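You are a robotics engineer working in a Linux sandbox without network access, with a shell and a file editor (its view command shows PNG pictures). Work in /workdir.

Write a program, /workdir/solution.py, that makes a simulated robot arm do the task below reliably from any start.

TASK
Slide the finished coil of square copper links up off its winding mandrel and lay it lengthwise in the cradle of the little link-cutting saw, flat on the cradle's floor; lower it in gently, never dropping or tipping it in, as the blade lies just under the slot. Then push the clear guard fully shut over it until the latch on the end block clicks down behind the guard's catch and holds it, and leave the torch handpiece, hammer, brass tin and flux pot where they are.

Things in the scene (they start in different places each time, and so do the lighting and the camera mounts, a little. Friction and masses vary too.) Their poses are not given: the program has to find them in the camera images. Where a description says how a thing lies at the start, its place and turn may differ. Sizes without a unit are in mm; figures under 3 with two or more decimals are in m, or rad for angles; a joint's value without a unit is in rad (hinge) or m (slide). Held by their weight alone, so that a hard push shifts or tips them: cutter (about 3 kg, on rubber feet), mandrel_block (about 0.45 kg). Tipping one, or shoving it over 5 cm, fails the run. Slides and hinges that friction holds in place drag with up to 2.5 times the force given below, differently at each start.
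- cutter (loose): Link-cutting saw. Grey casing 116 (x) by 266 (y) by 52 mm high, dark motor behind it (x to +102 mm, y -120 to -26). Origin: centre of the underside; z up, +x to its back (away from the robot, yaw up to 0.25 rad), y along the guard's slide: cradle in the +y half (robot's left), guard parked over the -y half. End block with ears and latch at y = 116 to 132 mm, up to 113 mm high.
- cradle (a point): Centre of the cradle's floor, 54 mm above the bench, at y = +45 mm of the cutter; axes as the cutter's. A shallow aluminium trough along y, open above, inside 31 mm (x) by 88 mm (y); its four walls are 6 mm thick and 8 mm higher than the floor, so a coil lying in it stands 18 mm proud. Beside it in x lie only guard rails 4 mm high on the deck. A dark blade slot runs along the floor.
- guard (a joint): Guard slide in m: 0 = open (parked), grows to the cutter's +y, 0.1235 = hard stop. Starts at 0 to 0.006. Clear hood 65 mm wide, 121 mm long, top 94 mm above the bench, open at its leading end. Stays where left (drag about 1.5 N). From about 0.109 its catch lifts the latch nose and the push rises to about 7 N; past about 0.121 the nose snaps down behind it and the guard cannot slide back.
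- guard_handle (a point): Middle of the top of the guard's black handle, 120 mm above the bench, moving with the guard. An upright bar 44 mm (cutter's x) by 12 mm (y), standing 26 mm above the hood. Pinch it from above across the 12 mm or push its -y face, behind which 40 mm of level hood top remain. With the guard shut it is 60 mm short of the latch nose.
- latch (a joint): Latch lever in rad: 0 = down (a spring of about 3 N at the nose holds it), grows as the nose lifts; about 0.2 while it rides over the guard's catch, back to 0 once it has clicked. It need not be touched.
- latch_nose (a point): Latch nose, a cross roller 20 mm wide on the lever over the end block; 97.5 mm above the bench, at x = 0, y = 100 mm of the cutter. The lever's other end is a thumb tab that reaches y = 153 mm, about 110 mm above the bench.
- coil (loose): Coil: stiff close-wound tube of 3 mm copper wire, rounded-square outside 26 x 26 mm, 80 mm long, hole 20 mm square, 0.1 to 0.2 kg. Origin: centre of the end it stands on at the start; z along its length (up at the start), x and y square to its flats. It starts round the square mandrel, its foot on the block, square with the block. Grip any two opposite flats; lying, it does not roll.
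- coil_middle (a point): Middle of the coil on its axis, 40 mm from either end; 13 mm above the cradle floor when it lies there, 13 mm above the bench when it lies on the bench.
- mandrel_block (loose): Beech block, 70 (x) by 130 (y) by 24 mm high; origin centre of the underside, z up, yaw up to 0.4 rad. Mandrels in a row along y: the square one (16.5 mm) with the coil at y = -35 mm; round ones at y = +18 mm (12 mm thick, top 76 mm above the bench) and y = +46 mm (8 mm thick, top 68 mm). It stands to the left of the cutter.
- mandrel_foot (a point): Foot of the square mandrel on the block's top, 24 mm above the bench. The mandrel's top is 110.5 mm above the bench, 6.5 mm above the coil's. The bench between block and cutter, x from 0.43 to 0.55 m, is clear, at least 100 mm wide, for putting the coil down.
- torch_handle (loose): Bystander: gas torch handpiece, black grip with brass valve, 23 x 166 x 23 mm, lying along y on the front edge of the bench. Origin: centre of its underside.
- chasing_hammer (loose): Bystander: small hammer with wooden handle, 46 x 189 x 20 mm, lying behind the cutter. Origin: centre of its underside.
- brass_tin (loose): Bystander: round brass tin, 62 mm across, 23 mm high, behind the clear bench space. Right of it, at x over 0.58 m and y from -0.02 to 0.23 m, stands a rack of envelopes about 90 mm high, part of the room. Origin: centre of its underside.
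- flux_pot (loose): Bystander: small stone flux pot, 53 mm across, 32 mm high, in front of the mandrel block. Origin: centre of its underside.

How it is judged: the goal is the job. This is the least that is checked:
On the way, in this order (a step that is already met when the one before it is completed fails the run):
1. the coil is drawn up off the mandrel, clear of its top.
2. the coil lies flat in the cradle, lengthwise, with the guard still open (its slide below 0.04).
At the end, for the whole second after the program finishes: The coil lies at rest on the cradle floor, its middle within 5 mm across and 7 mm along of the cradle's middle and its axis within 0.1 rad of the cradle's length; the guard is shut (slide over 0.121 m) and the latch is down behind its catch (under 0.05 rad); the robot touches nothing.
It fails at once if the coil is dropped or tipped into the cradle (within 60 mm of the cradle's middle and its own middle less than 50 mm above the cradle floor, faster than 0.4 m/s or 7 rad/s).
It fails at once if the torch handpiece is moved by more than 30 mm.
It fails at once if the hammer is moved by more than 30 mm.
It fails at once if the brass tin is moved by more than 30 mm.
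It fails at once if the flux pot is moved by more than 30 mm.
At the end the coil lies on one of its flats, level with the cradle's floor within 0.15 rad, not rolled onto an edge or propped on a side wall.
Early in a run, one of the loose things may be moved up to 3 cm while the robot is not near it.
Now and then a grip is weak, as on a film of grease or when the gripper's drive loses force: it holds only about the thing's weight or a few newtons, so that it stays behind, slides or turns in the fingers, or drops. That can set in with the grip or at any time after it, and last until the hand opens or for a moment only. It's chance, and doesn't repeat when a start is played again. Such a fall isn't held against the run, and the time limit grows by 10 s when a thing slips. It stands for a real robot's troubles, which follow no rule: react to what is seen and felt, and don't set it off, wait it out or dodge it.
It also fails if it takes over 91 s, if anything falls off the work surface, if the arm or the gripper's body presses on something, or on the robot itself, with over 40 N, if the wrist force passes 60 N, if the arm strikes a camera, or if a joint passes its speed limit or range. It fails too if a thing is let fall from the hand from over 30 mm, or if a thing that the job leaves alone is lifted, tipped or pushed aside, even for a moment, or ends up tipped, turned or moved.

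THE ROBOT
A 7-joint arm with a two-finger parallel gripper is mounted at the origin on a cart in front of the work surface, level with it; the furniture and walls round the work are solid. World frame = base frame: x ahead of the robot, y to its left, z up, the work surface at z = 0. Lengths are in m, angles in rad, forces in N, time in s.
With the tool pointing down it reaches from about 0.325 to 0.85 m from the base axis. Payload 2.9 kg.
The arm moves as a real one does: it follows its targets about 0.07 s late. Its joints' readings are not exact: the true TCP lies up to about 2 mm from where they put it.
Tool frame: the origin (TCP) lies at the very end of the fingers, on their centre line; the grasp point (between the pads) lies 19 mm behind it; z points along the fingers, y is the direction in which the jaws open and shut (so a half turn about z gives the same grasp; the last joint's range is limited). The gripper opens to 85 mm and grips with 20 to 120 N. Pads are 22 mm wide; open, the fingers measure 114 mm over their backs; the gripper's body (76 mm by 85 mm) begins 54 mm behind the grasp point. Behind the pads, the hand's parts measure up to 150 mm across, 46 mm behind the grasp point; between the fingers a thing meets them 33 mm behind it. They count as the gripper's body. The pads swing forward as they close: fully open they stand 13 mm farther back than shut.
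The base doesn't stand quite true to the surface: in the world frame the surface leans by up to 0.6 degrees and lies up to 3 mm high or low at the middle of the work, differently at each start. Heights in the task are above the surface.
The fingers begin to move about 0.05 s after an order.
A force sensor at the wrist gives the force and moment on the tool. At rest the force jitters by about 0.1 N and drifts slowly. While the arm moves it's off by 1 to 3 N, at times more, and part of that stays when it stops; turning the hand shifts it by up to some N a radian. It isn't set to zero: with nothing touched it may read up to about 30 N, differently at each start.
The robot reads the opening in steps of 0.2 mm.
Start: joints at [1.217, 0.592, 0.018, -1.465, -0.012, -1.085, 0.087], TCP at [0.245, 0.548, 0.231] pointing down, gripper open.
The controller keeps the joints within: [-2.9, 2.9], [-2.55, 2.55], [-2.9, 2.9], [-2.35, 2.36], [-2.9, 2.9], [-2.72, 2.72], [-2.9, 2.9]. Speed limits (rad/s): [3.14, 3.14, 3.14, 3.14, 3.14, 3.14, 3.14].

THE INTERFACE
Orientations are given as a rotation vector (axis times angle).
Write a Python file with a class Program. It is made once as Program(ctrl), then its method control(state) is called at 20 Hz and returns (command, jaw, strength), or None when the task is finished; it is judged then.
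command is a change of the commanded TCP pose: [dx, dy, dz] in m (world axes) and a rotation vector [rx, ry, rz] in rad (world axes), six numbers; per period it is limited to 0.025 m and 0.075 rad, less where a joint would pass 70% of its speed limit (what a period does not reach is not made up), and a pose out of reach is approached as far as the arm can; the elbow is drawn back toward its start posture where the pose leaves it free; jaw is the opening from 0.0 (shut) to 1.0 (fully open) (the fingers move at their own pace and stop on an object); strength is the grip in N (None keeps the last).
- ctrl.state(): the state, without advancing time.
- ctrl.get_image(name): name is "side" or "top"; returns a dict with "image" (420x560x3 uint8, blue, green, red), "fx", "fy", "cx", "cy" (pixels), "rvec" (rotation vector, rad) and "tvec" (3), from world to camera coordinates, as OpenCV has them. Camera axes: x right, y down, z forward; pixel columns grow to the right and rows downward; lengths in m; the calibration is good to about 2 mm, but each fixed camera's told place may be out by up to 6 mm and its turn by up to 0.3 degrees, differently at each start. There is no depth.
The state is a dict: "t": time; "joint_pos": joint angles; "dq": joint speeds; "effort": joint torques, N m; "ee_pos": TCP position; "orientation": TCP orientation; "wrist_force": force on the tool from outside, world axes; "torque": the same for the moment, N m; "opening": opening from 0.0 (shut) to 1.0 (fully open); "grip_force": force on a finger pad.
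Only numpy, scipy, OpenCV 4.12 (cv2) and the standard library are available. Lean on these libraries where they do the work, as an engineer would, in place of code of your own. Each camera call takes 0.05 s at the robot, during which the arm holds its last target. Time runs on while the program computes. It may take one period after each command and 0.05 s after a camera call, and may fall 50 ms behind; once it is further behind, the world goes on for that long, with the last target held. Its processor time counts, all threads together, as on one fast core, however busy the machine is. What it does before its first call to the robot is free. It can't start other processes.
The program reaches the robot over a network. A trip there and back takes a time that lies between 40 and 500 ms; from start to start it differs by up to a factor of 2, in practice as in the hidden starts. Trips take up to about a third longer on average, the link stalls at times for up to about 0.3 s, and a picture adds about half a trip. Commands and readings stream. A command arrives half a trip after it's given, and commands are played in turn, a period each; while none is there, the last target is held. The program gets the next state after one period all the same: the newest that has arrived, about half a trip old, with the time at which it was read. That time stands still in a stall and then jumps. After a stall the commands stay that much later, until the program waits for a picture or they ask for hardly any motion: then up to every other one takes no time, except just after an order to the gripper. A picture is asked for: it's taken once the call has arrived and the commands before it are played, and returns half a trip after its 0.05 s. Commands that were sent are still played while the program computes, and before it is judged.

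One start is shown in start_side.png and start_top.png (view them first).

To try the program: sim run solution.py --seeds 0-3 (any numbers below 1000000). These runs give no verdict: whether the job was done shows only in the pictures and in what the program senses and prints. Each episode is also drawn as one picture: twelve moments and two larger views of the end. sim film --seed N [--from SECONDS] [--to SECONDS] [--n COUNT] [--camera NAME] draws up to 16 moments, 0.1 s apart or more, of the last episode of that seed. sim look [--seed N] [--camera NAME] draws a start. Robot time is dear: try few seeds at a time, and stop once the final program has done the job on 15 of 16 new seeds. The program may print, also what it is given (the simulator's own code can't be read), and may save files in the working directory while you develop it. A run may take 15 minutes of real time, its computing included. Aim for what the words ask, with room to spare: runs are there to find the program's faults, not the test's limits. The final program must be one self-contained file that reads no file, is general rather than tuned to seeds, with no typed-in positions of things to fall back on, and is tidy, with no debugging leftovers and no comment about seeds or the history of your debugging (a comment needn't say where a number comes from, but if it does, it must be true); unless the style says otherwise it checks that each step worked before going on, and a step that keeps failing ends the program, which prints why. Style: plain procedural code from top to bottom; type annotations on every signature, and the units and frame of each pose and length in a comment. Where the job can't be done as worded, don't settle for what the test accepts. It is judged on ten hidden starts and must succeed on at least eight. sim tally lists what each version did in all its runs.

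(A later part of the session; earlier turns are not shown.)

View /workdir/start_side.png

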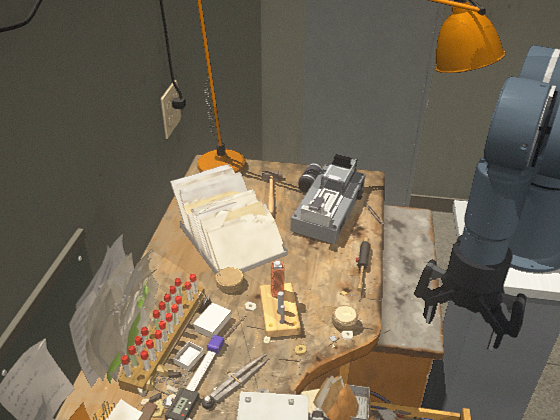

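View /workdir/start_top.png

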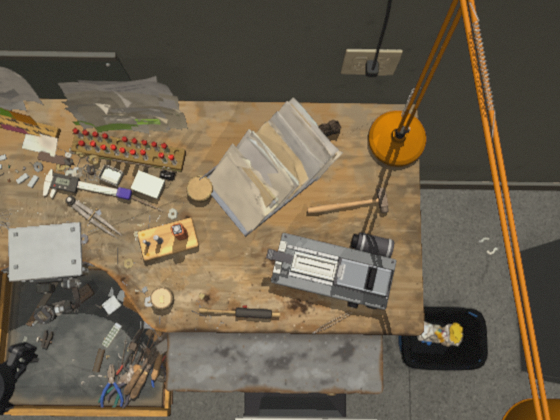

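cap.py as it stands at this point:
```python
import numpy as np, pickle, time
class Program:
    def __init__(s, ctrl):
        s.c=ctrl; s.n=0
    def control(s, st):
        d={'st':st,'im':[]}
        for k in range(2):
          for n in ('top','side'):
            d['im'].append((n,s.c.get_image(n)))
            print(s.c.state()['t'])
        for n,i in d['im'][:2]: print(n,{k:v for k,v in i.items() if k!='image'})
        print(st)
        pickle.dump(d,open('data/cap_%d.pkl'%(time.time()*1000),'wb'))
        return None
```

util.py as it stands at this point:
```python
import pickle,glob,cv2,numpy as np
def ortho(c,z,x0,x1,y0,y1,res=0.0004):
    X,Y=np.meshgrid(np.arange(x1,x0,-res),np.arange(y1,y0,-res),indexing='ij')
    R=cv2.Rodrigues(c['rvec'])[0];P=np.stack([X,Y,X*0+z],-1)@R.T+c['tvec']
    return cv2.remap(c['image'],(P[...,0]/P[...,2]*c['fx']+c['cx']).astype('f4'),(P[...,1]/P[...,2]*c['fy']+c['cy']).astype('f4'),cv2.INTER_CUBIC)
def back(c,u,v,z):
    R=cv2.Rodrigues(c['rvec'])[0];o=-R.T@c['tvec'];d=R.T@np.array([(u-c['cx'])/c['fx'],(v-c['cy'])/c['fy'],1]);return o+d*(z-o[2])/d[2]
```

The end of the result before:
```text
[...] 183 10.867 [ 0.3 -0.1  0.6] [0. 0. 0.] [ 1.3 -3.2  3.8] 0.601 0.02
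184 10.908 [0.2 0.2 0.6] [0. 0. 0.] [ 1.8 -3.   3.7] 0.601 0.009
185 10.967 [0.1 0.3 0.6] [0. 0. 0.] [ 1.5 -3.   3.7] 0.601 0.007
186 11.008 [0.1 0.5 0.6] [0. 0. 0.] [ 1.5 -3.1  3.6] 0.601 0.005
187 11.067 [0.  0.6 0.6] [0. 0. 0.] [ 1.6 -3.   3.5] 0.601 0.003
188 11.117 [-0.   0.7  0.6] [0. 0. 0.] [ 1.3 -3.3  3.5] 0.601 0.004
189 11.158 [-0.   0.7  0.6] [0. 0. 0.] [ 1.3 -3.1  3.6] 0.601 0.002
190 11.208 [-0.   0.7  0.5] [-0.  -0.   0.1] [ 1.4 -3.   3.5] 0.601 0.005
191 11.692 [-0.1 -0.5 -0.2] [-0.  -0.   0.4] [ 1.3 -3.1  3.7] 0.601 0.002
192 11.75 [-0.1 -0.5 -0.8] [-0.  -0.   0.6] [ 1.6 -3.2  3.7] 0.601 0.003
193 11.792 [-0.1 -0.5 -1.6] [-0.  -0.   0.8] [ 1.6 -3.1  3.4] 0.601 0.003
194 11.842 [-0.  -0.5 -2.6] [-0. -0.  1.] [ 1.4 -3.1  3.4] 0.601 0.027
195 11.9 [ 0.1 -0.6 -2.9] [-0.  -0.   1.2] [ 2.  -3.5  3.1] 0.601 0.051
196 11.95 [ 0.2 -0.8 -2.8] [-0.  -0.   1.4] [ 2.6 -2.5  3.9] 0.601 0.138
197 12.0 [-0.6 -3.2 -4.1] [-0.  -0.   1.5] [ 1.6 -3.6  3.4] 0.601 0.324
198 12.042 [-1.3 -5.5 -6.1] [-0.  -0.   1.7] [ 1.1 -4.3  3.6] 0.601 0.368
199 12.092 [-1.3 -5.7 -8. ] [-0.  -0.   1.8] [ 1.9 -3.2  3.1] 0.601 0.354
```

```bash
cd /workdir; cat > cap.py <<'E'
import numpy as np, pickle, time
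class Program:
    def __init__(s, ctrl):
        s.c=ctrl
    def control(s, st):
        d={'st':st,'im':[(n,s.c.get_image(n)) for n in ('top','side')]}
        k='%05d'%(abs(d['im'][0][1]['tvec'][0])*1e6%1e5); print(k,s.c.state()['t'])
        pickle.dump(d,open('data/cap_s%s.pkl'%k,'wb'))
        return None
E
sim run cap.py --seeds 2-13 | grep -v -e peaks -e printed; python3 -c "
from util import *
T=[];S=[]
for f in sorted(glob.glob('data/cap_*'))[2:]:
    d=pickle.load(open(f,'rb'));t=d['im'][0][1]
    a=ortho(t,.05,.33,.68,-.33,.42,.0012)
    T.append(a);S.append(cv2.resize(d['im'][1][1]['image'][130:370,220:400],None,fx=1.75,fy=1.75,interpolation=cv2.INTER_CUBIC))
cv2.imwrite('z.png',np.vstack([np.hstack(T[i:i+3]) for i in range(0,12,3)]))
cv2.imwrite('z2.png',np.vstack([np.hstack(S[i:i+6]) for i in range(0,12,6)]))
"
```

View /workdir/z.png

View /workdir/z2.png

```text
seed 2: ran (1.61 s)
    01725 0.275
seed 3: ran (1.77 s)
    91257 0.4083
seed 4: ran (1.62 s)
    93440 0.2833
seed 5: ran (1.72 s)
    92183 0.3667
seed 6: ran (1.68 s)
    60893 0.3417
seed 7: ran (1.74 s, 0.15 s of it while the program computed)
    68186 0.4083
seed 8: ran (1.72 s, 0.09 s of it while the program computed)
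    89250 0.3833
seed 9: ran (1.72 s, 0.08 s of it while the program computed)
    94744 0.3833
seed 10: ran (1.6 s)
    79503 0.2667
seed 11: ran (1.77 s)
    80341 0.4167
seed 12: ran (1.77 s)
    63567 0.4083
seed 13: ran (1.65 s)
    03639 0.3083
12 run
```

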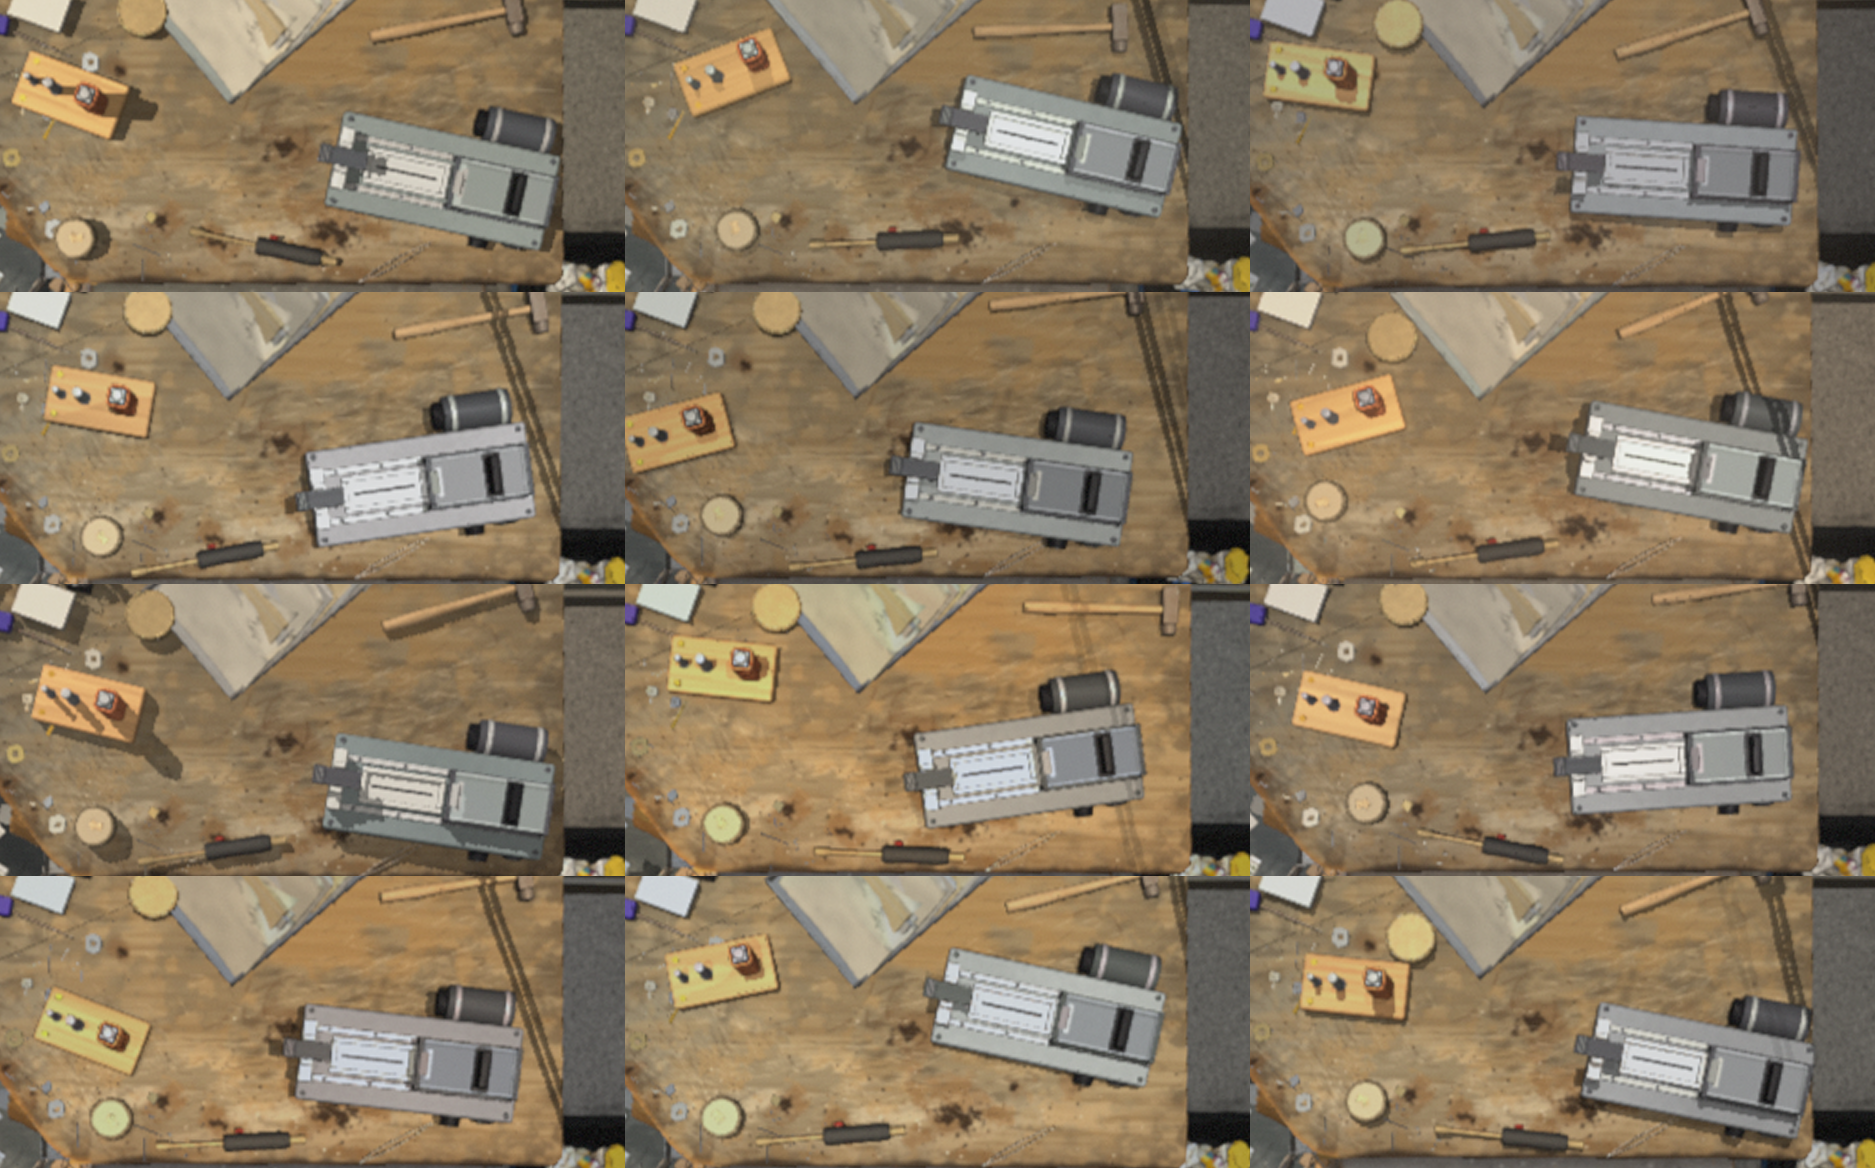

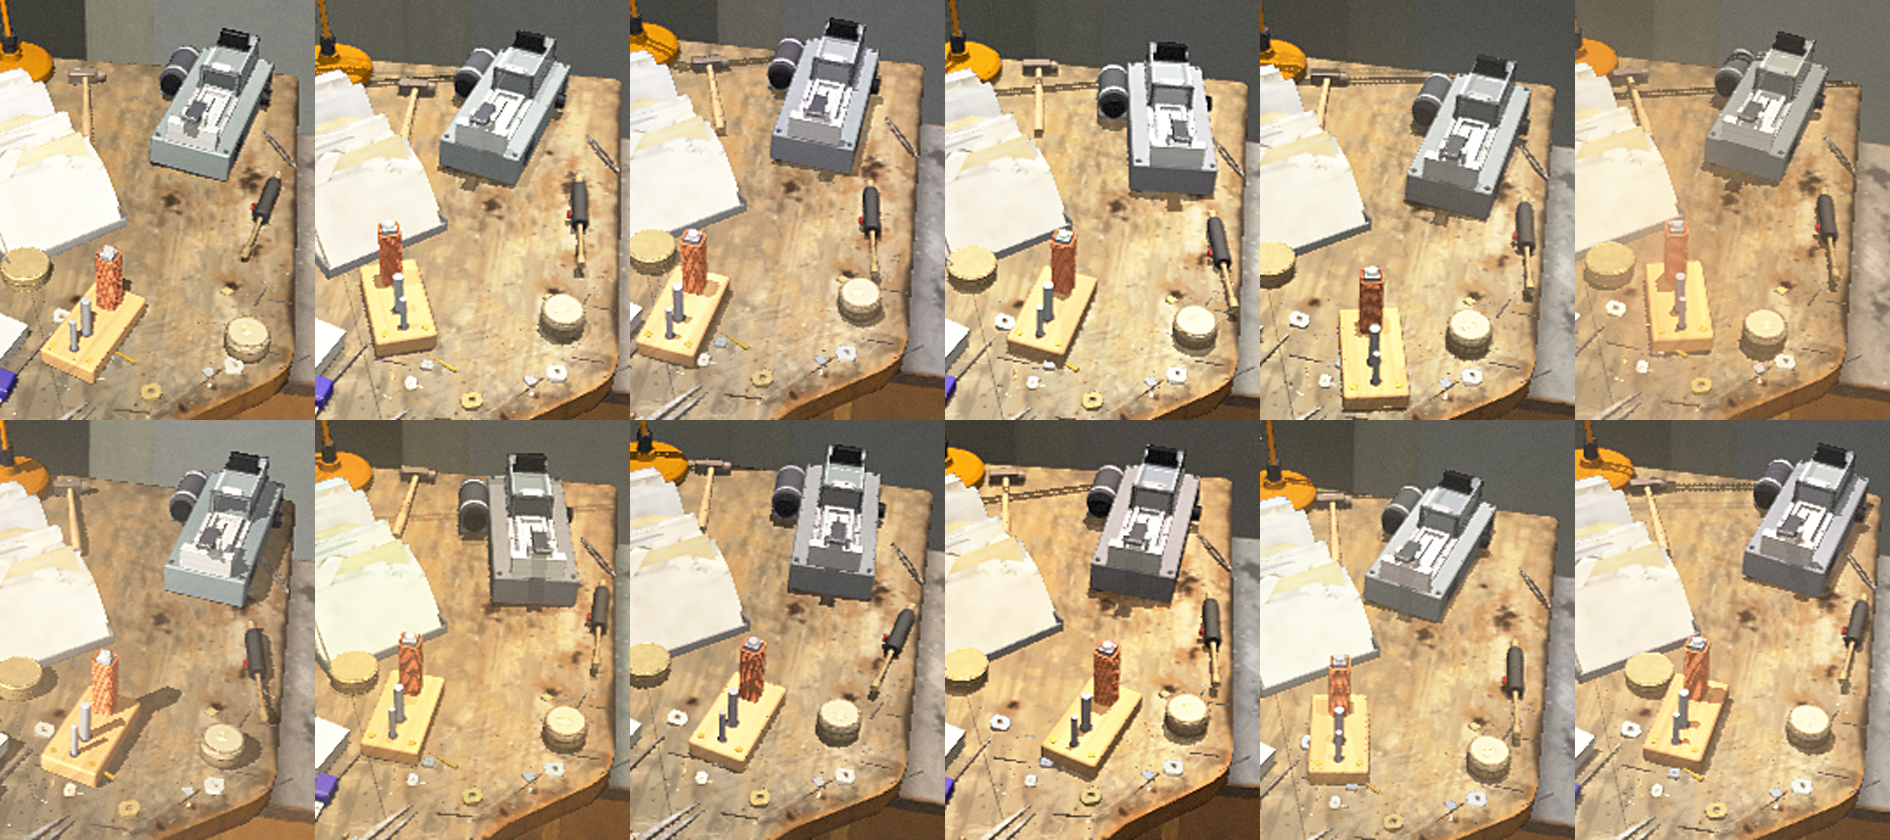

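```bash
cd /workdir; cat > arm.py <<'E'
import numpy as np,pickle
from scipy.spatial.transform import Rotation as Ro
SG=(1,1,1,-1,1,-1,1);LIM=np.array([2.9,2.55,2.9,2.35,2.9,2.72,2.9]);Q0=np.array([1.217,0.592,0.018,-1.465,-0.012,-1.085,0.087])
OFF={0:(0,0,.3712),2:(0,.1266,.4755),4:(0,-.0993,.3736),6:(0,-.074,.3591)}
def rot(j,a):
    c,s=np.cos(a),np.sin(a)
    return np.array([[c,-s,0],[s,c,0],[0,0,1]]) if j%2==0 else np.array([[c,0,s],[0,1,0],[-s,0,c]])
def fk(q):
    R=np.eye(3);p=np.zeros(3);ax=[];og=[]
    for j in range(7):
        # lateral offset of a link lies along the following axis; roll axes pass through the link's start
        if j==0: og.append(p.copy());p=p+OFF[0]
        elif j==2: p=p+R@[0,OFF[2][1],0]*0;og.append(p.copy())
        else: og.append(p.copy())
        ax.append(R[:,2 if j%2==0 else 1]*SG[j]);R=R@rot(j,SG[j]*q[j])
        if j+1 in OFF: 
            p=p+R@OFF[j+1]
    J=np.array([np.r_[np.cross(a,p-o),a] for a,o in zip(ax,og)]).T
    return p,R@np.diag([-1,-1,1]),J,og
def tool(az,tilt): return (Ro.from_euler('z',az)*Ro.from_euler('y',np.pi-tilt)*Ro.from_euler('z',np.pi))
def go(q,p1,R1,n=40,k=.05):
    p0,R0,_,_=fk(q);R0=Ro.from_matrix(R0);dr=(R1*R0.inv()).as_rotvec();worst=0;vm=0;qm=np.abs(q)
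    for u in np.linspace(0,1,n+1)[1:]:
        p=p0+u*(p1-p0);R=Ro.from_rotvec(dr*u)*R0;qa=q
        for it in range(4):
            pc,Rc,J,_=fk(q);e=np.r_[p-pc,(R*Ro.from_matrix(Rc).inv()).as_rotvec()]
            Ji=J.T@np.linalg.inv(J@J.T+1e-4*np.eye(6));dq=Ji@e+((np.eye(7)-Ji@J)@(Q0-q)*k if it==0 else 0)
            q=np.clip(q+dq,-LIM,LIM)
        worst=max(worst,np.linalg.norm(fk(q)[0]-p));vm=max(vm,np.abs(q-qa).max()*n);qm=np.maximum(qm,np.abs(q))
    return q,worst,vm,qm
if __name__=='__main__':
    np.set_printoptions(precision=2,suppress=True,linewidth=200)
    log,ims=pickle.load(open('data/exp1.pkl','rb'))
    q=Q0
    for st,_,_ in ims[1:]:
        print((fk(st['joint_pos'])[0]-st['ee_pos'])*1e3,end=' ')
        q,w,v,_=go(q,st['ee_pos'],Ro.from_rotvec(st['orientation']));print(q,st['joint_pos'],round(w,4))
    for tilt in (50,55,60):
      for x,y,yaw in [(.47,.25,.4),(.5,.25,.4),(.5,.25,0),(.5,.25,-.4),(.55,.25,.4),(.62,.33,-.4)]:
        R=tool(yaw,np.radians(tilt));c=np.array([x,y,.06]);d=np.array([np.cos(yaw),np.sin(yaw),0]);q=Q0;o=[]
        for p in (c-.05*d+[0,0,.06],c,c+[0,0,.1]):
            q,w,v,_=go(q,p,R);o+=[round(w*1e3,1),q[3].round(2)]
        print(tilt,x,y,yaw,np.array(o),q)
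E
python3 arm.py
```

```text
[-0.07  0.01 -0.06] [ 1.32  0.69 -0.69 -1.9   0.17 -0.32  0.68] [ 1.29  0.65 -0.64 -1.93  0.02 -0.3   0.81] 0.0
[-0.06  0.01 -0.06] [ 1.61  1.21 -0.74 -2.1   0.87  0.45  0.52] [ 1.68  1.35 -0.83 -2.14  0.61  0.43  0.9 ] 0.0
[-0.05  0.03 -0.05] [ 1.23  1.24 -0.37 -2.35  0.69  1.05  0.65] [ 1.37  1.42 -0.54 -2.35  0.6   0.97  0.93] 0.0085
[-0.05  0.03 -0.05] [ 1.23  1.24 -0.37 -2.35  0.69  1.06  0.65] [ 1.38  1.42 -0.54 -2.35  0.6   0.97  0.93] 0.0086
[-0.06  0.   -0.07] [ 1.66  1.58 -1.14 -1.94  1.23 -0.15  0.55] [ 1.68  1.53 -1.01 -2.02  0.69 -0.01  1.11] 0.0
[-0.05  0.04 -0.06] [ 1.03  0.98 -0.38 -2.35  0.29  1.06  0.37] [ 1.24  1.33 -0.72 -2.35  0.13  1.15  0.87] 0.0142
[-0.08  0.03 -0.04] [ 0.34  0.86 -0.04 -1.24  0.18 -1.52  0.26] [ 0.16  0.77  0.29 -1.37 -0.01 -1.48  0.42] 0.0
[-0.01  0.07 -0.03] [-0.06  0.69 -0.45 -1.73  0.8  -1.18  0.64] [-0.31  0.54 -0.06 -1.85  0.59 -1.03  0.83] 0.0
[-0.03  0.07 -0.04] [ 0.31  0.71 -0.68 -1.78  0.57 -0.86  0.94] [ 0.06  0.48 -0.24 -1.93  0.16 -0.75  1.29] 0.0
50 0.47 0.25 0.4 [160.6   -2.35  52.9   -2.35  74.3   -2.35] [ 1.06  0.78 -0.38 -2.35  0.14  0.87  0.36]
50 0.5 0.25 0.4 [126.6   -2.35  26.2   -2.35  39.8   -2.35] [ 0.93  0.74 -0.3  -2.35  0.13  0.81  0.26]
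50 0.5 0.25 0 [ 0.   -2.18  0.   -2.1   0.   -2.09] [ 1.39  0.96 -0.65 -2.09  0.77  0.34  0.31]
50 0.5 0.25 -0.4 [ 0.   -1.84  0.   -1.77  0.   -1.8 ] [ 1.61  1.4  -1.05 -1.8   0.65 -0.27  1.02]
50 0.55 0.25 0.4 [67.2  -2.35  0.   -2.31  0.   -2.32] [ 0.73  0.68 -0.18 -2.32  0.11  0.71  0.12]
50 0.62 0.33 -0.4 [ 0.   -1.49  0.   -1.42  0.   -1.44] [ 1.39  1.44 -1.04 -1.44  0.39 -0.41  1.21]
55 0.47 0.25 0.4 [161.3   -2.35  49.1   -2.35  94.4   -2.35] [ 1.15  0.97 -0.47 -2.35  0.15  1.11  0.52]
55 0.5 0.25 0.4 [132.7   -2.35  28.4   -2.35  61.8   -2.35] [ 1.01  0.9  -0.39 -2.35  0.12  1.05  0.39]
55 0.5 0.25 0 [ 0.   -2.19  0.   -2.11  0.   -2.12] [ 1.41  1.02 -0.62 -2.12  0.82  0.48  0.35]
55 0.5 0.25 -0.4 [ 0.   -1.83  0.   -1.76  0.   -1.81] [ 1.65  1.52 -1.09 -1.81  0.68 -0.25  1.08]
55 0.55 0.25 0.4 [81.1  -2.35  3.2  -2.33 10.   -2.35] [ 0.77  0.78 -0.22 -2.35  0.11  0.93  0.18]
55 0.62 0.33 -0.4 [ 0.   -1.49  0.   -1.41  0.   -1.45] [ 1.43  1.54 -1.1  -1.45  0.42 -0.38  1.27]
60 0.47 0.25 0.4 [157.2   -2.35  35.8   -2.35  97.6   -2.35] [ 1.22  1.2  -0.53 -2.35  0.21  1.34  0.7 ]
60 0.5 0.25 0.4 [133.1   -2.35  21.5   -2.35  69.5   -2.35] [ 1.08  1.08 -0.46 -2.35  0.17  1.28  0.53]
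60 0.5 0.25 0 [ 0.   -2.19  0.   -2.1   0.   -2.14] [ 1.45  1.1  -0.6  -2.14  0.86  0.6   0.4 ]
60 0.5 0.25 -0.4 [ 0.   -1.81  0.   -1.74  0.   -1.8 ] [ 1.7   1.63 -1.13 -1.8   0.7  -0.24  1.15]
60 0.55 0.25 0.4 [88.9  -2.35  4.7  -2.34 23.9  -2.35] [ 0.84  0.92 -0.29 -2.35  0.12  1.15  0.28]
60 0.62 0.33 -0.4 [ 0.   -1.48  0.   -1.41  0.   -1.46] [ 1.46  1.65 -1.17 -1.46  0.45 -0.36  1.33]
```

```bash
cd /workdir; python3 -c "
from util import *
T=[];S=[]
for f in sorted(glob.glob('data/cap_*'))[2:]:
    d=pickle.load(open(f,'rb'));t=d['im'][0][1]['image'].astype('f4');s=d['im'][1][1]['image'].astype('f4')
    def red(i):
        b,g,r=cv2.split(i);f=((r-g)-0.8*(g-b))/(r+20);return cv2.cvtColor(np.clip(f*400+80,0,255).astype('u1'),cv2.COLOR_GRAY2BGR)
    a=t[205:265,125:215];b=s[245:325,235:325]
    T.append(cv2.resize(np.vstack([a.astype('u1'),red(a),b.astype('u1'),red(b)]),None,fx=3.5,fy=3.5,interpolation=cv2.INTER_NEAREST))
cv2.imwrite('z.png',np.hstack(T[:6]));cv2.imwrite('z2.png',np.hstack(T[6:]))
"
```

View /workdir/z.png

View /workdir/z2.png

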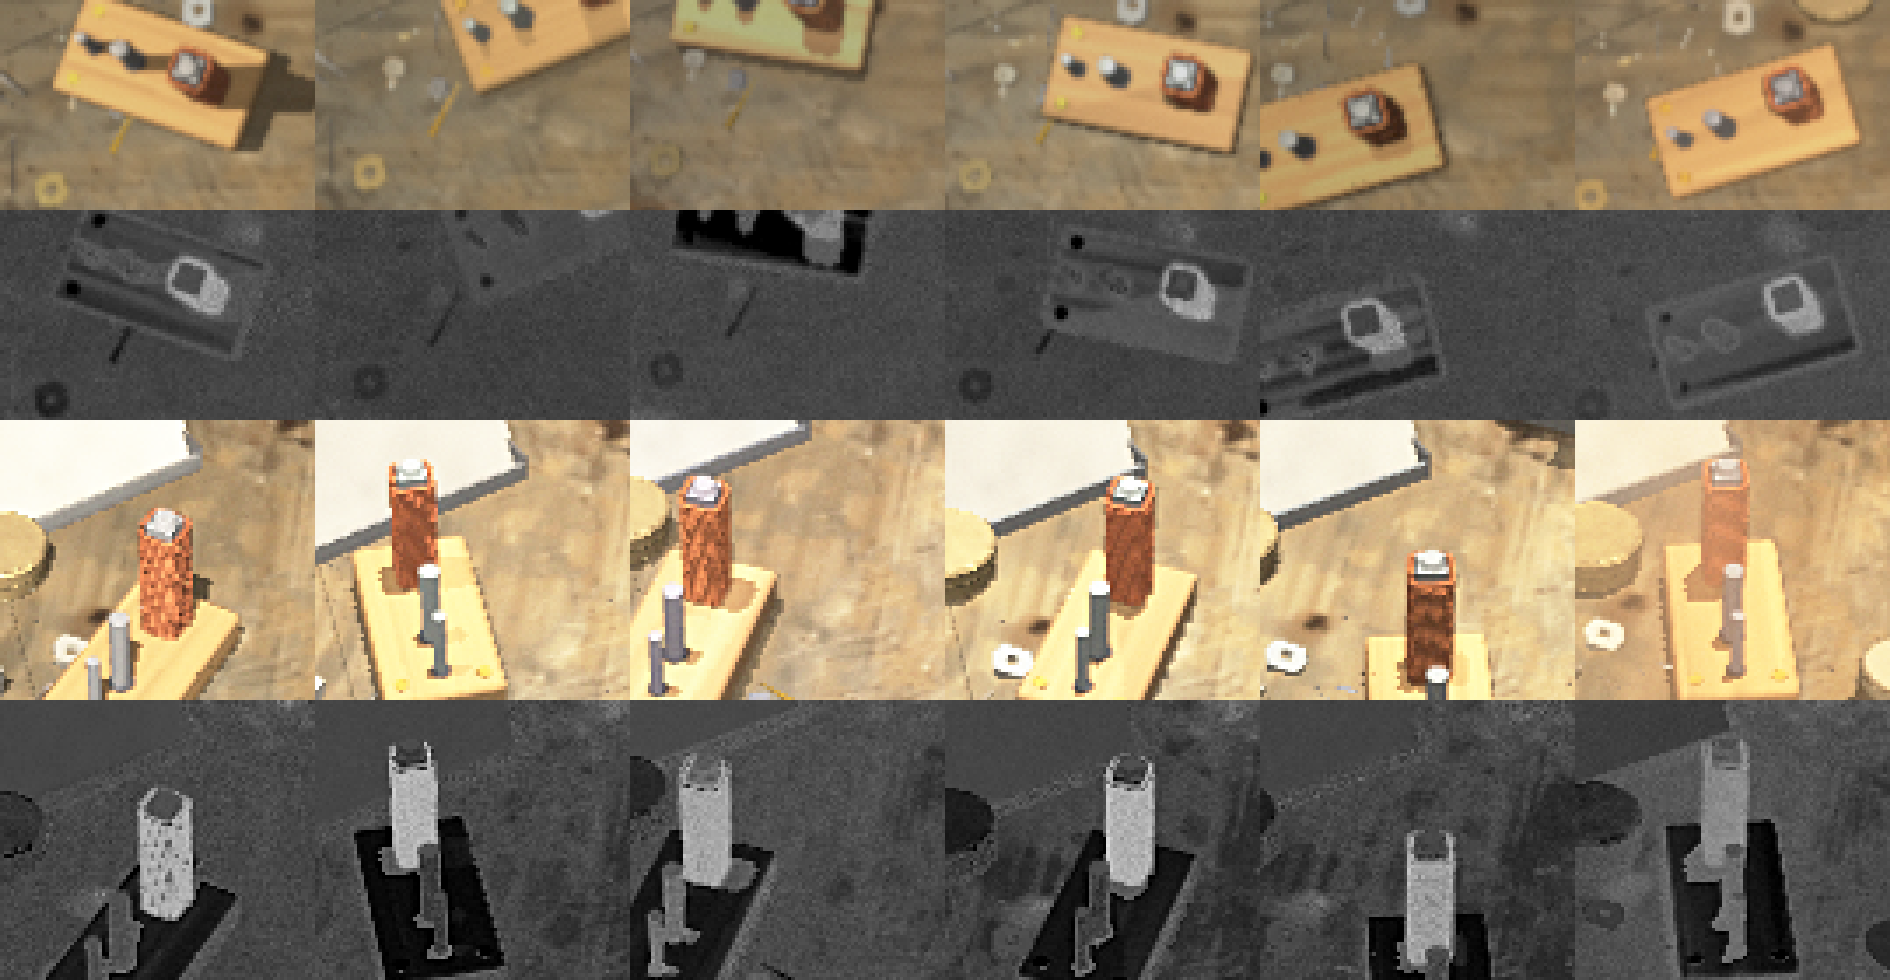

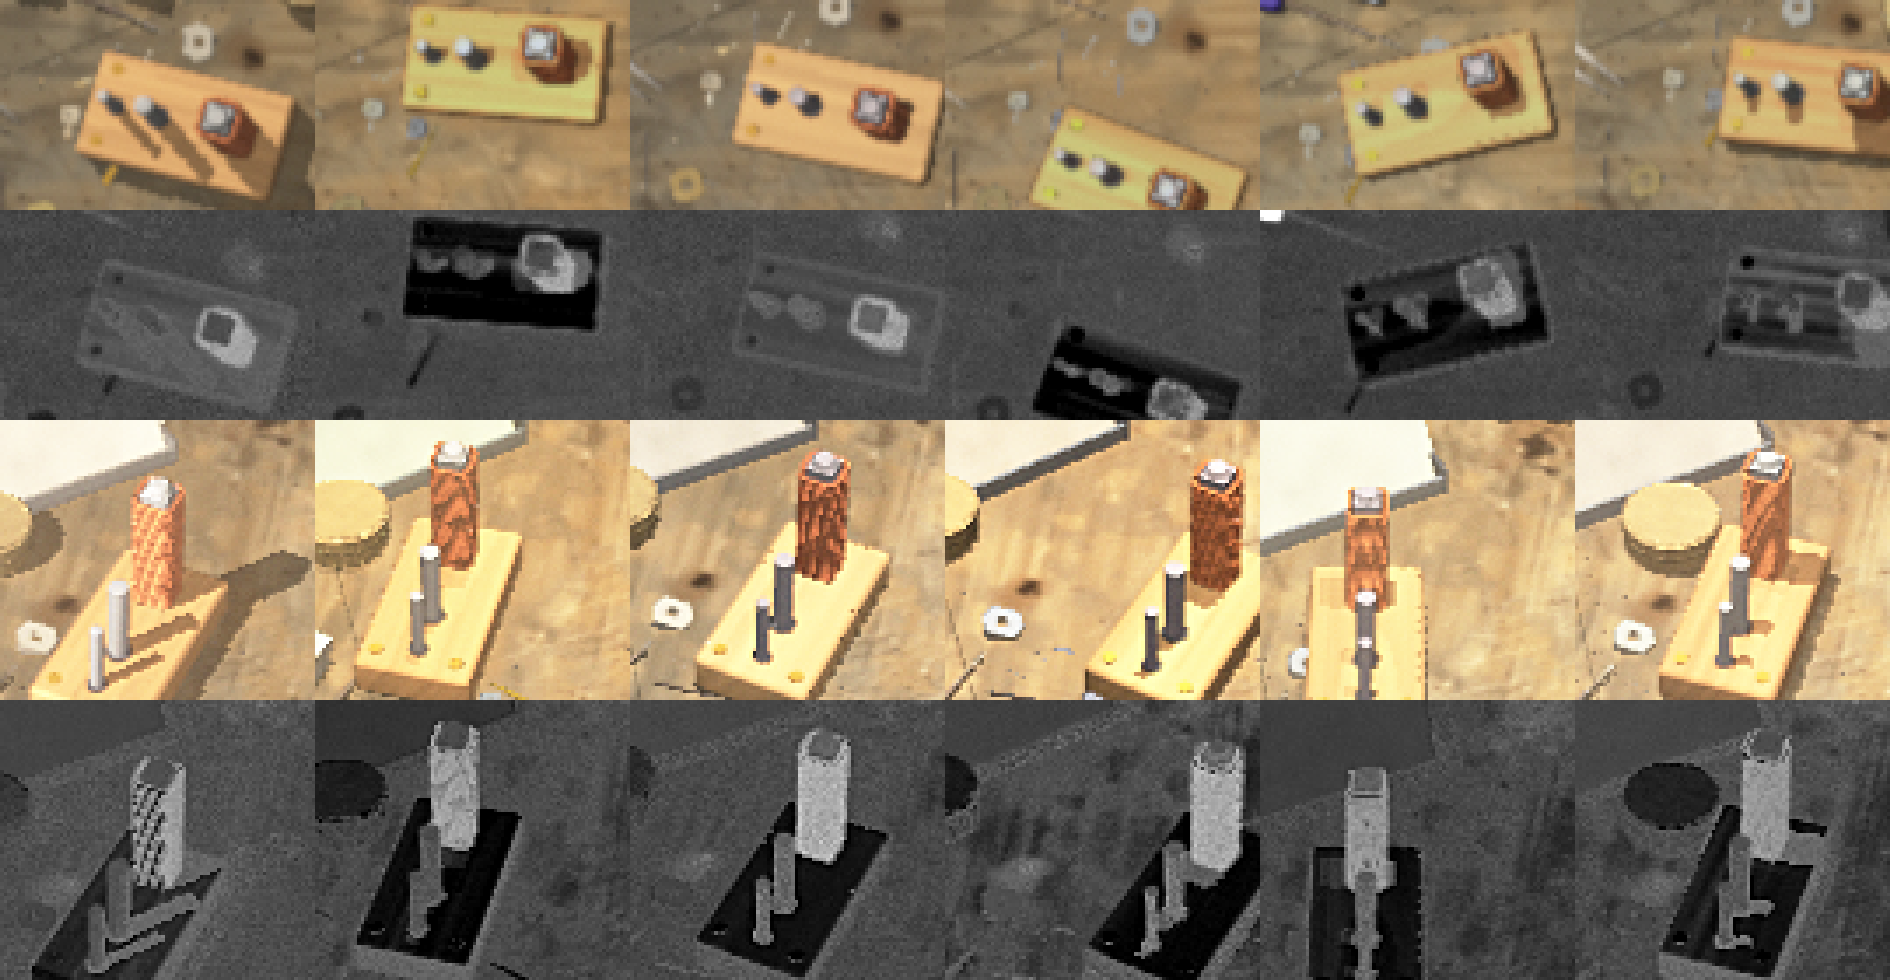

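```bash
cd /workdir; cat > m0.py <<'E'
from util import *
from scipy.optimize import minimize
from scipy.ndimage import map_coordinates
def proj(c,P):
    R=cv2.Rodrigues(c['rvec'])[0];P=P@R.T+c['tvec'];return P[...,:2]/P[...,2:]*[c['fx'],c['fy']]+[c['cx'],c['cy']]
def T(p,P):
    c,s=np.cos(p[2]),np.sin(p[2]);return P@np.array([[c,s,0],[-s,c,0],[0,0,1]])+[p[0],p[1],0]
def local(c,p,z,res=.00025):
    X,Y=np.meshgrid(np.arange(.08,-.08,-res),np.arange(.17,-.15,-res),indexing='ij')
    uv=proj(c,T(p,np.stack([X,Y,X*0+z],-1))).astype('f4');return cv2.remap(c['image'],uv[...,0],uv[...,1],cv2.INTER_CUBIC)
def draw(yaw,res=.002):
    X,Y=np.meshgrid(np.arange(.11,-.11,-res),np.arange(.17,-.17,-res),indexing='ij');c,s=np.cos(yaw),np.sin(yaw);x=c*X+s*Y;y=-s*X+c*Y
    return (((abs(x)<.058)&(abs(y)<.133))|((x>0)&(x<.1)&(y>-.12)&(y<-.026))).astype('f4')
acc=[];ref=None;out=[]
for f in sorted(glob.glob('data/cap_*')):
    t=pickle.load(open(f,'rb'))['im'][0][1]
    o=ortho(t,.052,.3,.68,-.4,.15,.002).astype('f4');g=np.clip((.17-(o[...,2]-o[...,0])/(o.sum(-1)+30))*8,0,1)
    b=max((cv2.minMaxLoc(cv2.matchTemplate(g,draw(y),cv2.TM_CCOEFF_NORMED))[1::2],y) for y in np.arange(-.3,.31,.02))
    p=np.array([.68-b[0][1][1]*.002-.11,.15-b[0][1][0]*.002-.17,b[1]])
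    X,Y=np.meshgrid(np.arange(-.056,.056,.001),np.arange(-.131,.131,.001));P=np.stack([X,Y,X*0+.053],-1).reshape(-1,3)
    P=P[((abs(P[:,0])>.043)|((abs(P[:,0])<.02)&(P[:,1]>0)&(P[:,1]<.075)))]
    I=t['image'].astype('f4').mean(-1);I=I-cv2.GaussianBlur(I,(0,0),3)
    sm=lambda p:map_coordinates(I,proj(t,T(p,P))[:,::-1].T,order=1)
    if ref is None: ref=sm(p)
    r=minimize(lambda d:-np.corrcoef(sm(p+d*[.001,.001,.01]),ref)[0,1],np.zeros(3),method='Nelder-Mead',options=dict(initial_simplex=np.vstack([np.zeros(3),np.eye(3)])))
    p=p+r.x*[.001,.001,.01];print(f,p.round(4),r.x.round(1),round(r.fun,2));acc.append(local(t,p,.053))
m=np.mean(acc,0).astype('u1')
for k in range(-14,17): cv2.putText(m,str(k),(int((.17-k*.01)/.00025)-3,630),0,.4,(255,255,255));cv2.line(m,(int((.17-k*.01)/.00025),605),(int((.17-k*.01)/.00025),615),(255,255,255))
cv2.imwrite('z.png',m);np.save('avg.npy',np.mean(acc,0))
E
python3 m0.py
```

View /workdir/z.png

```text
data/cap_1799216058808.pkl [ 0.476 -0.036  0.22 ] [0. 0. 0.] -1.0
data/cap_1799216064098.pkl [ 0.4634 -0.1374  0.1851] [-0.6 -3.4  0.5] -0.84
data/cap_s01725.pkl [ 0.4615 -0.1102 -0.2148] [-0.5 -0.2  0.5] -0.78
data/cap_s03639.pkl [ 0.5032 -0.1046 -0.2323] [-0.8 -0.6  0.8] -0.86
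data/cap_s60893.pkl [ 0.4736 -0.0987 -0.0652] [-0.4 -0.7 -0.5] -0.83
data/cap_s63567.pkl [ 0.4474 -0.0841  0.1393] [-2.6 -0.1 -0.1] -0.81
data/cap_s68186.pkl [ 0.448  -0.0491 -0.1398] [-2.   0.9  0. ] -0.86
data/cap_s79503.pkl [ 0.4689 -0.1074 -0.1818] [-1.1  0.6 -0.2] -0.79
data/cap_s80341.pkl [ 0.4239 -0.1044 -0.1552] [-2.1 -0.4  0.5] -0.72
data/cap_s89250.pkl [ 0.4603 -0.0644  0.141 ] [-1.7 -0.4  0.1] -0.84
data/cap_s91257.pkl [ 0.4676 -0.0944  0.0656] [-2.4 -0.4  0.6] -0.84
data/cap_s92183.pkl [ 0.4541 -0.0696 -0.1122] [-1.9  0.4  0.8] -0.88
data/cap_s93440.pkl [ 0.5093 -0.0859 -0.2141] [-0.7  0.1  0.6] -0.84
data/cap_s94744.pkl [ 0.4453 -0.1171 -0.1998] [-2.7 -1.1  0. ] -0.84
```

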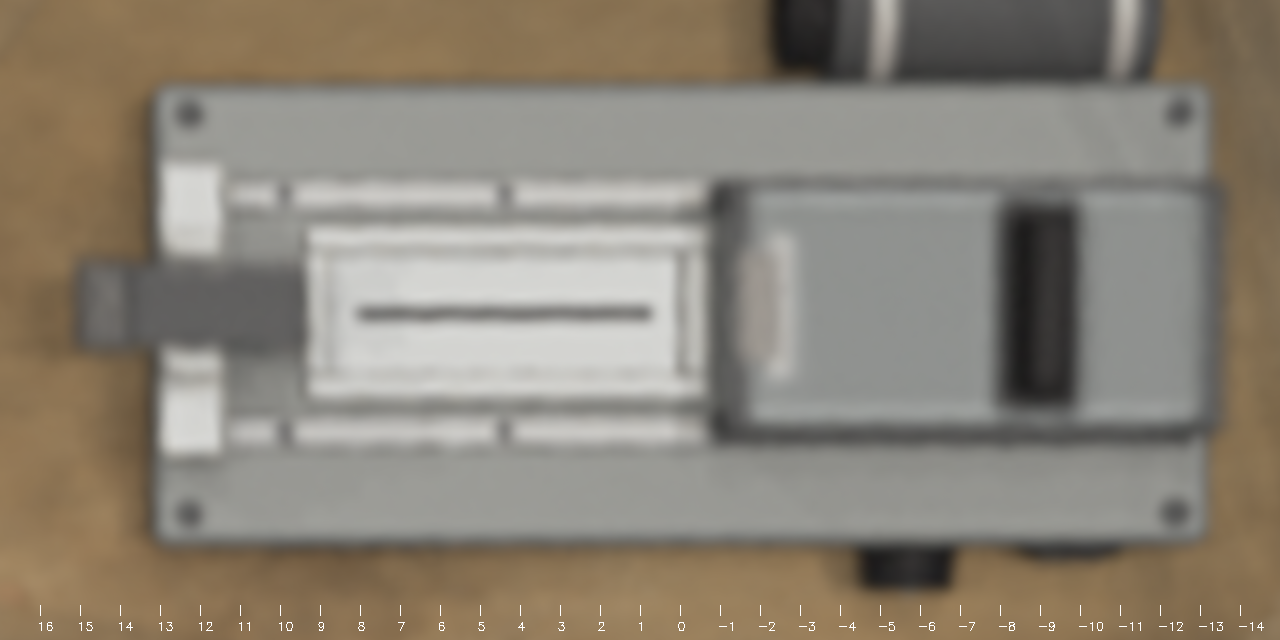

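```bash
cd /workdir; cat > m1.py <<'E'
from util import *
from scipy.spatial.transform import Rotation as Ro
def proj(c,P):
    R=cv2.Rodrigues(c['rvec'])[0];P=P@R.T+c['tvec'];return P[...,:2]/P[...,2:]*[c['fx'],c['fy']]+[c['cx'],c['cy']]
log,ims=pickle.load(open('data/exp1.pkl','rb'))
out=[]
for i,k in ((2,1),(3,1),(4,1),(8,2)):
    st=ims[i][0];c=ims[i][k];R=Ro.from_rotvec(st['orientation']).as_matrix();sx=np.sign(R[2,0])
    Z,Y=np.meshgrid(np.arange(.02,-.14,-.00025),np.arange(-.06,.06,.00025),indexing='ij')
    uv=proj(c,np.stack([Z*0+.011*sx,Y,Z],-1)@R.T+st['ee_pos']).astype('f4');a=cv2.remap(c['image'],uv[...,0],uv[...,1],cv2.INTER_CUBIC)
    print(st['opening']*85);print(a[130:190].mean((0,2))[40:440:4].astype(int))
    a[::40,::4]=255;a[::4,::40]=255;out.append(a)
cv2.imwrite('z.png',np.hstack(out))
E
python3 m1.py
```

View /workdir/z.png

```text
51.04478922716627
[123 123 123 124 124 124 124 124 119 106  87  67  51  44  53  82 118 146
 159 159 144 116  83  52  31  30  48  79 106 122 128 129 127 125 124 123
 122 121 120 121 121 122 124 125 126 127 126 126 126 127 128 129 128 128
 127 127 128 127 127 126 126 126 126 126 127 127 128 129 131 132 132 129
 123 109  95 100 123 147 160 157 141 111  84  61  51  46  47  46  45  59
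  86 110 118 123 124 124 125 125 127 129]
0.0
[129 128 126 122 120 120 122 124 126 128 129 129 129 129 130 130 131 132
 133 134 134 135 136 137 138 139 139 139 138 138 138 139 142 142 134 121
  99  79  58  49  50  62  90 122 149 160 153 130 102  83  84 108 139 158
 158 142 114  82  60  44  44  44  44  51  61  70  74  75  73  71  69  67
  68  69  69  68  67  67  64  62  61  61  63  66  68  67  66  64  74  91
 107 113 115 114 112 110 109 107 105 104]
51.04478922716627
[130 129 128 126 123 121 122 125 129 126 112  91  67  51  43  50  75 108
 138 151 153 144 120  91  72  74  90 111 130 138 139 140 138 138 139 139
 140 140 140 140 140 135 127 115 105  94  88  82  77  74  72  71  69  73
  82  94 109 121 129 130 131 130 131 131 132 132 133 133 134 134 135 136
 136 137 131 113 103 117 138 155 158 142 115  84  62  46  45  48  54  72
  92 109 113 114 114 112 113 108  97  82]
26.395784543325522
[184 182 181 181 182 183 183 183 183 183 183 184 186 186 186 186 185 185
 186 187 190 193 195 195 177 145 100  61  40  38  59 100 147 195 229 236
 212 165 104  59  44  61  83  93  97  99  98  98  98  96  97 101 104 105
 104 103 102 102 101 101 101 100  97  96  96 109 134 168 208 234 232 204
 149  88  46  35  48  57  62  74  91 105 108 104 102 102 102 101 100 100
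 101 102 102 102 102 101 101 101 101 101]
```

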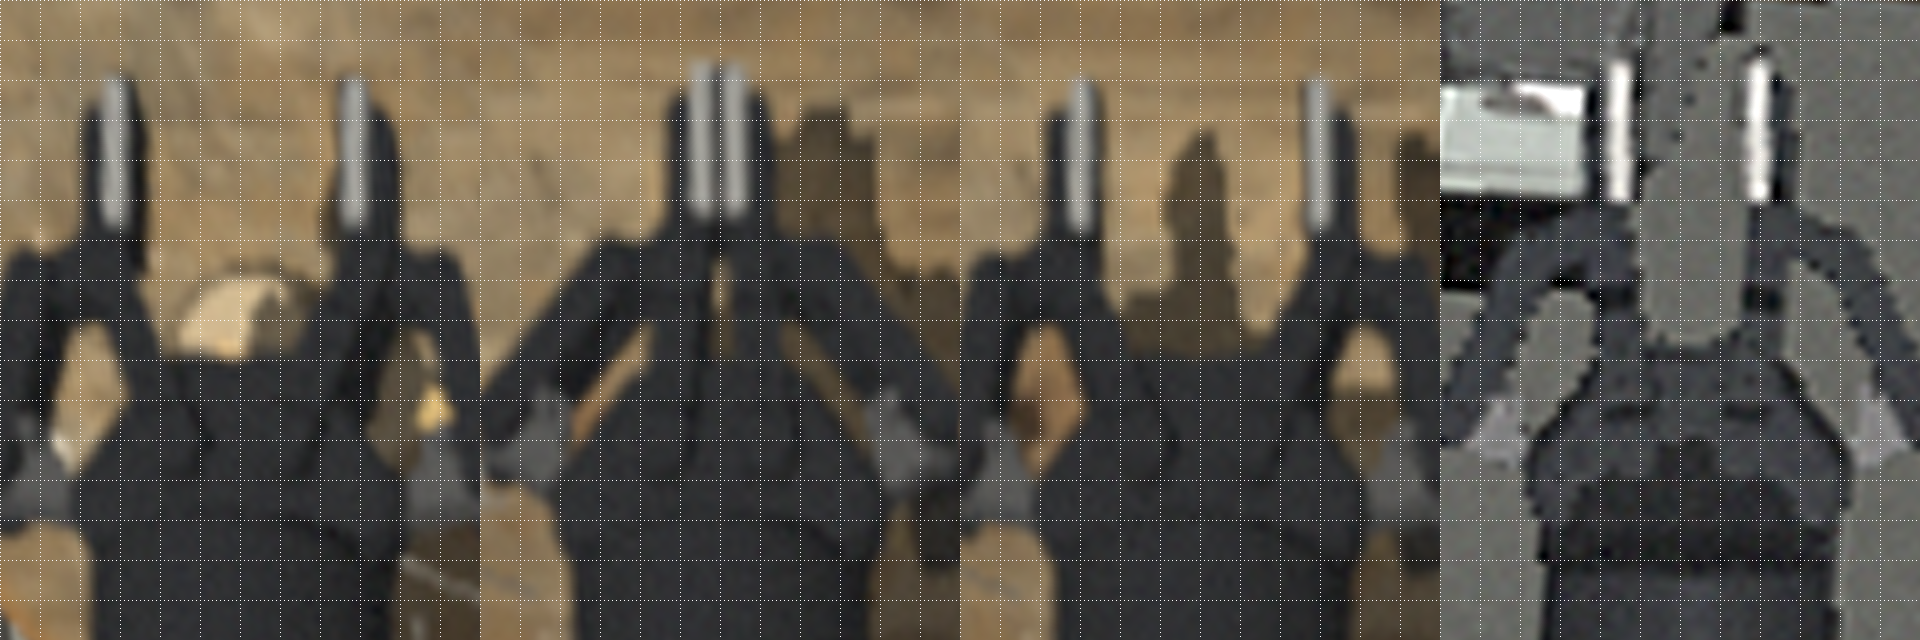

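```bash
cd /workdir; cat > m2.py <<'E'
exec(open('m0.py').read().split("acc=[]")[0])
poses=[[0.476,-0.036,0.22],[0.4634,-0.1374,0.1851],[0.4615,-0.1102,-0.2148],[0.5032,-0.1046,-0.2323],[0.4736,-0.0987,-0.0652],[0.4474,-0.0841,0.1393],[0.448,-0.0491,-0.1398],[0.4689,-0.1074,-0.1818]]
out=[]
for f,p in zip(sorted(glob.glob('data/cap_*')),poses):
    c=pickle.load(open(f,'rb'))['im'][1][1]
    Z,X=np.meshgrid(np.arange(.17,-.03,-.0004),np.arange(.09,-.09,-.0004),indexing='ij')
    uv=proj(c,T(np.array(p),np.stack([X,X*0+.132,Z],-1))).astype('f4');a=cv2.remap(c['image'],uv[...,0],uv[...,1],cv2.INTER_CUBIC);a[::25,::5]=(0,0,255);out.append(a)
cv2.imwrite('z.png',np.vstack([np.hstack(out[:4]),np.hstack(out[4:])]))
E
python3 m2.py
```

View /workdir/z.png

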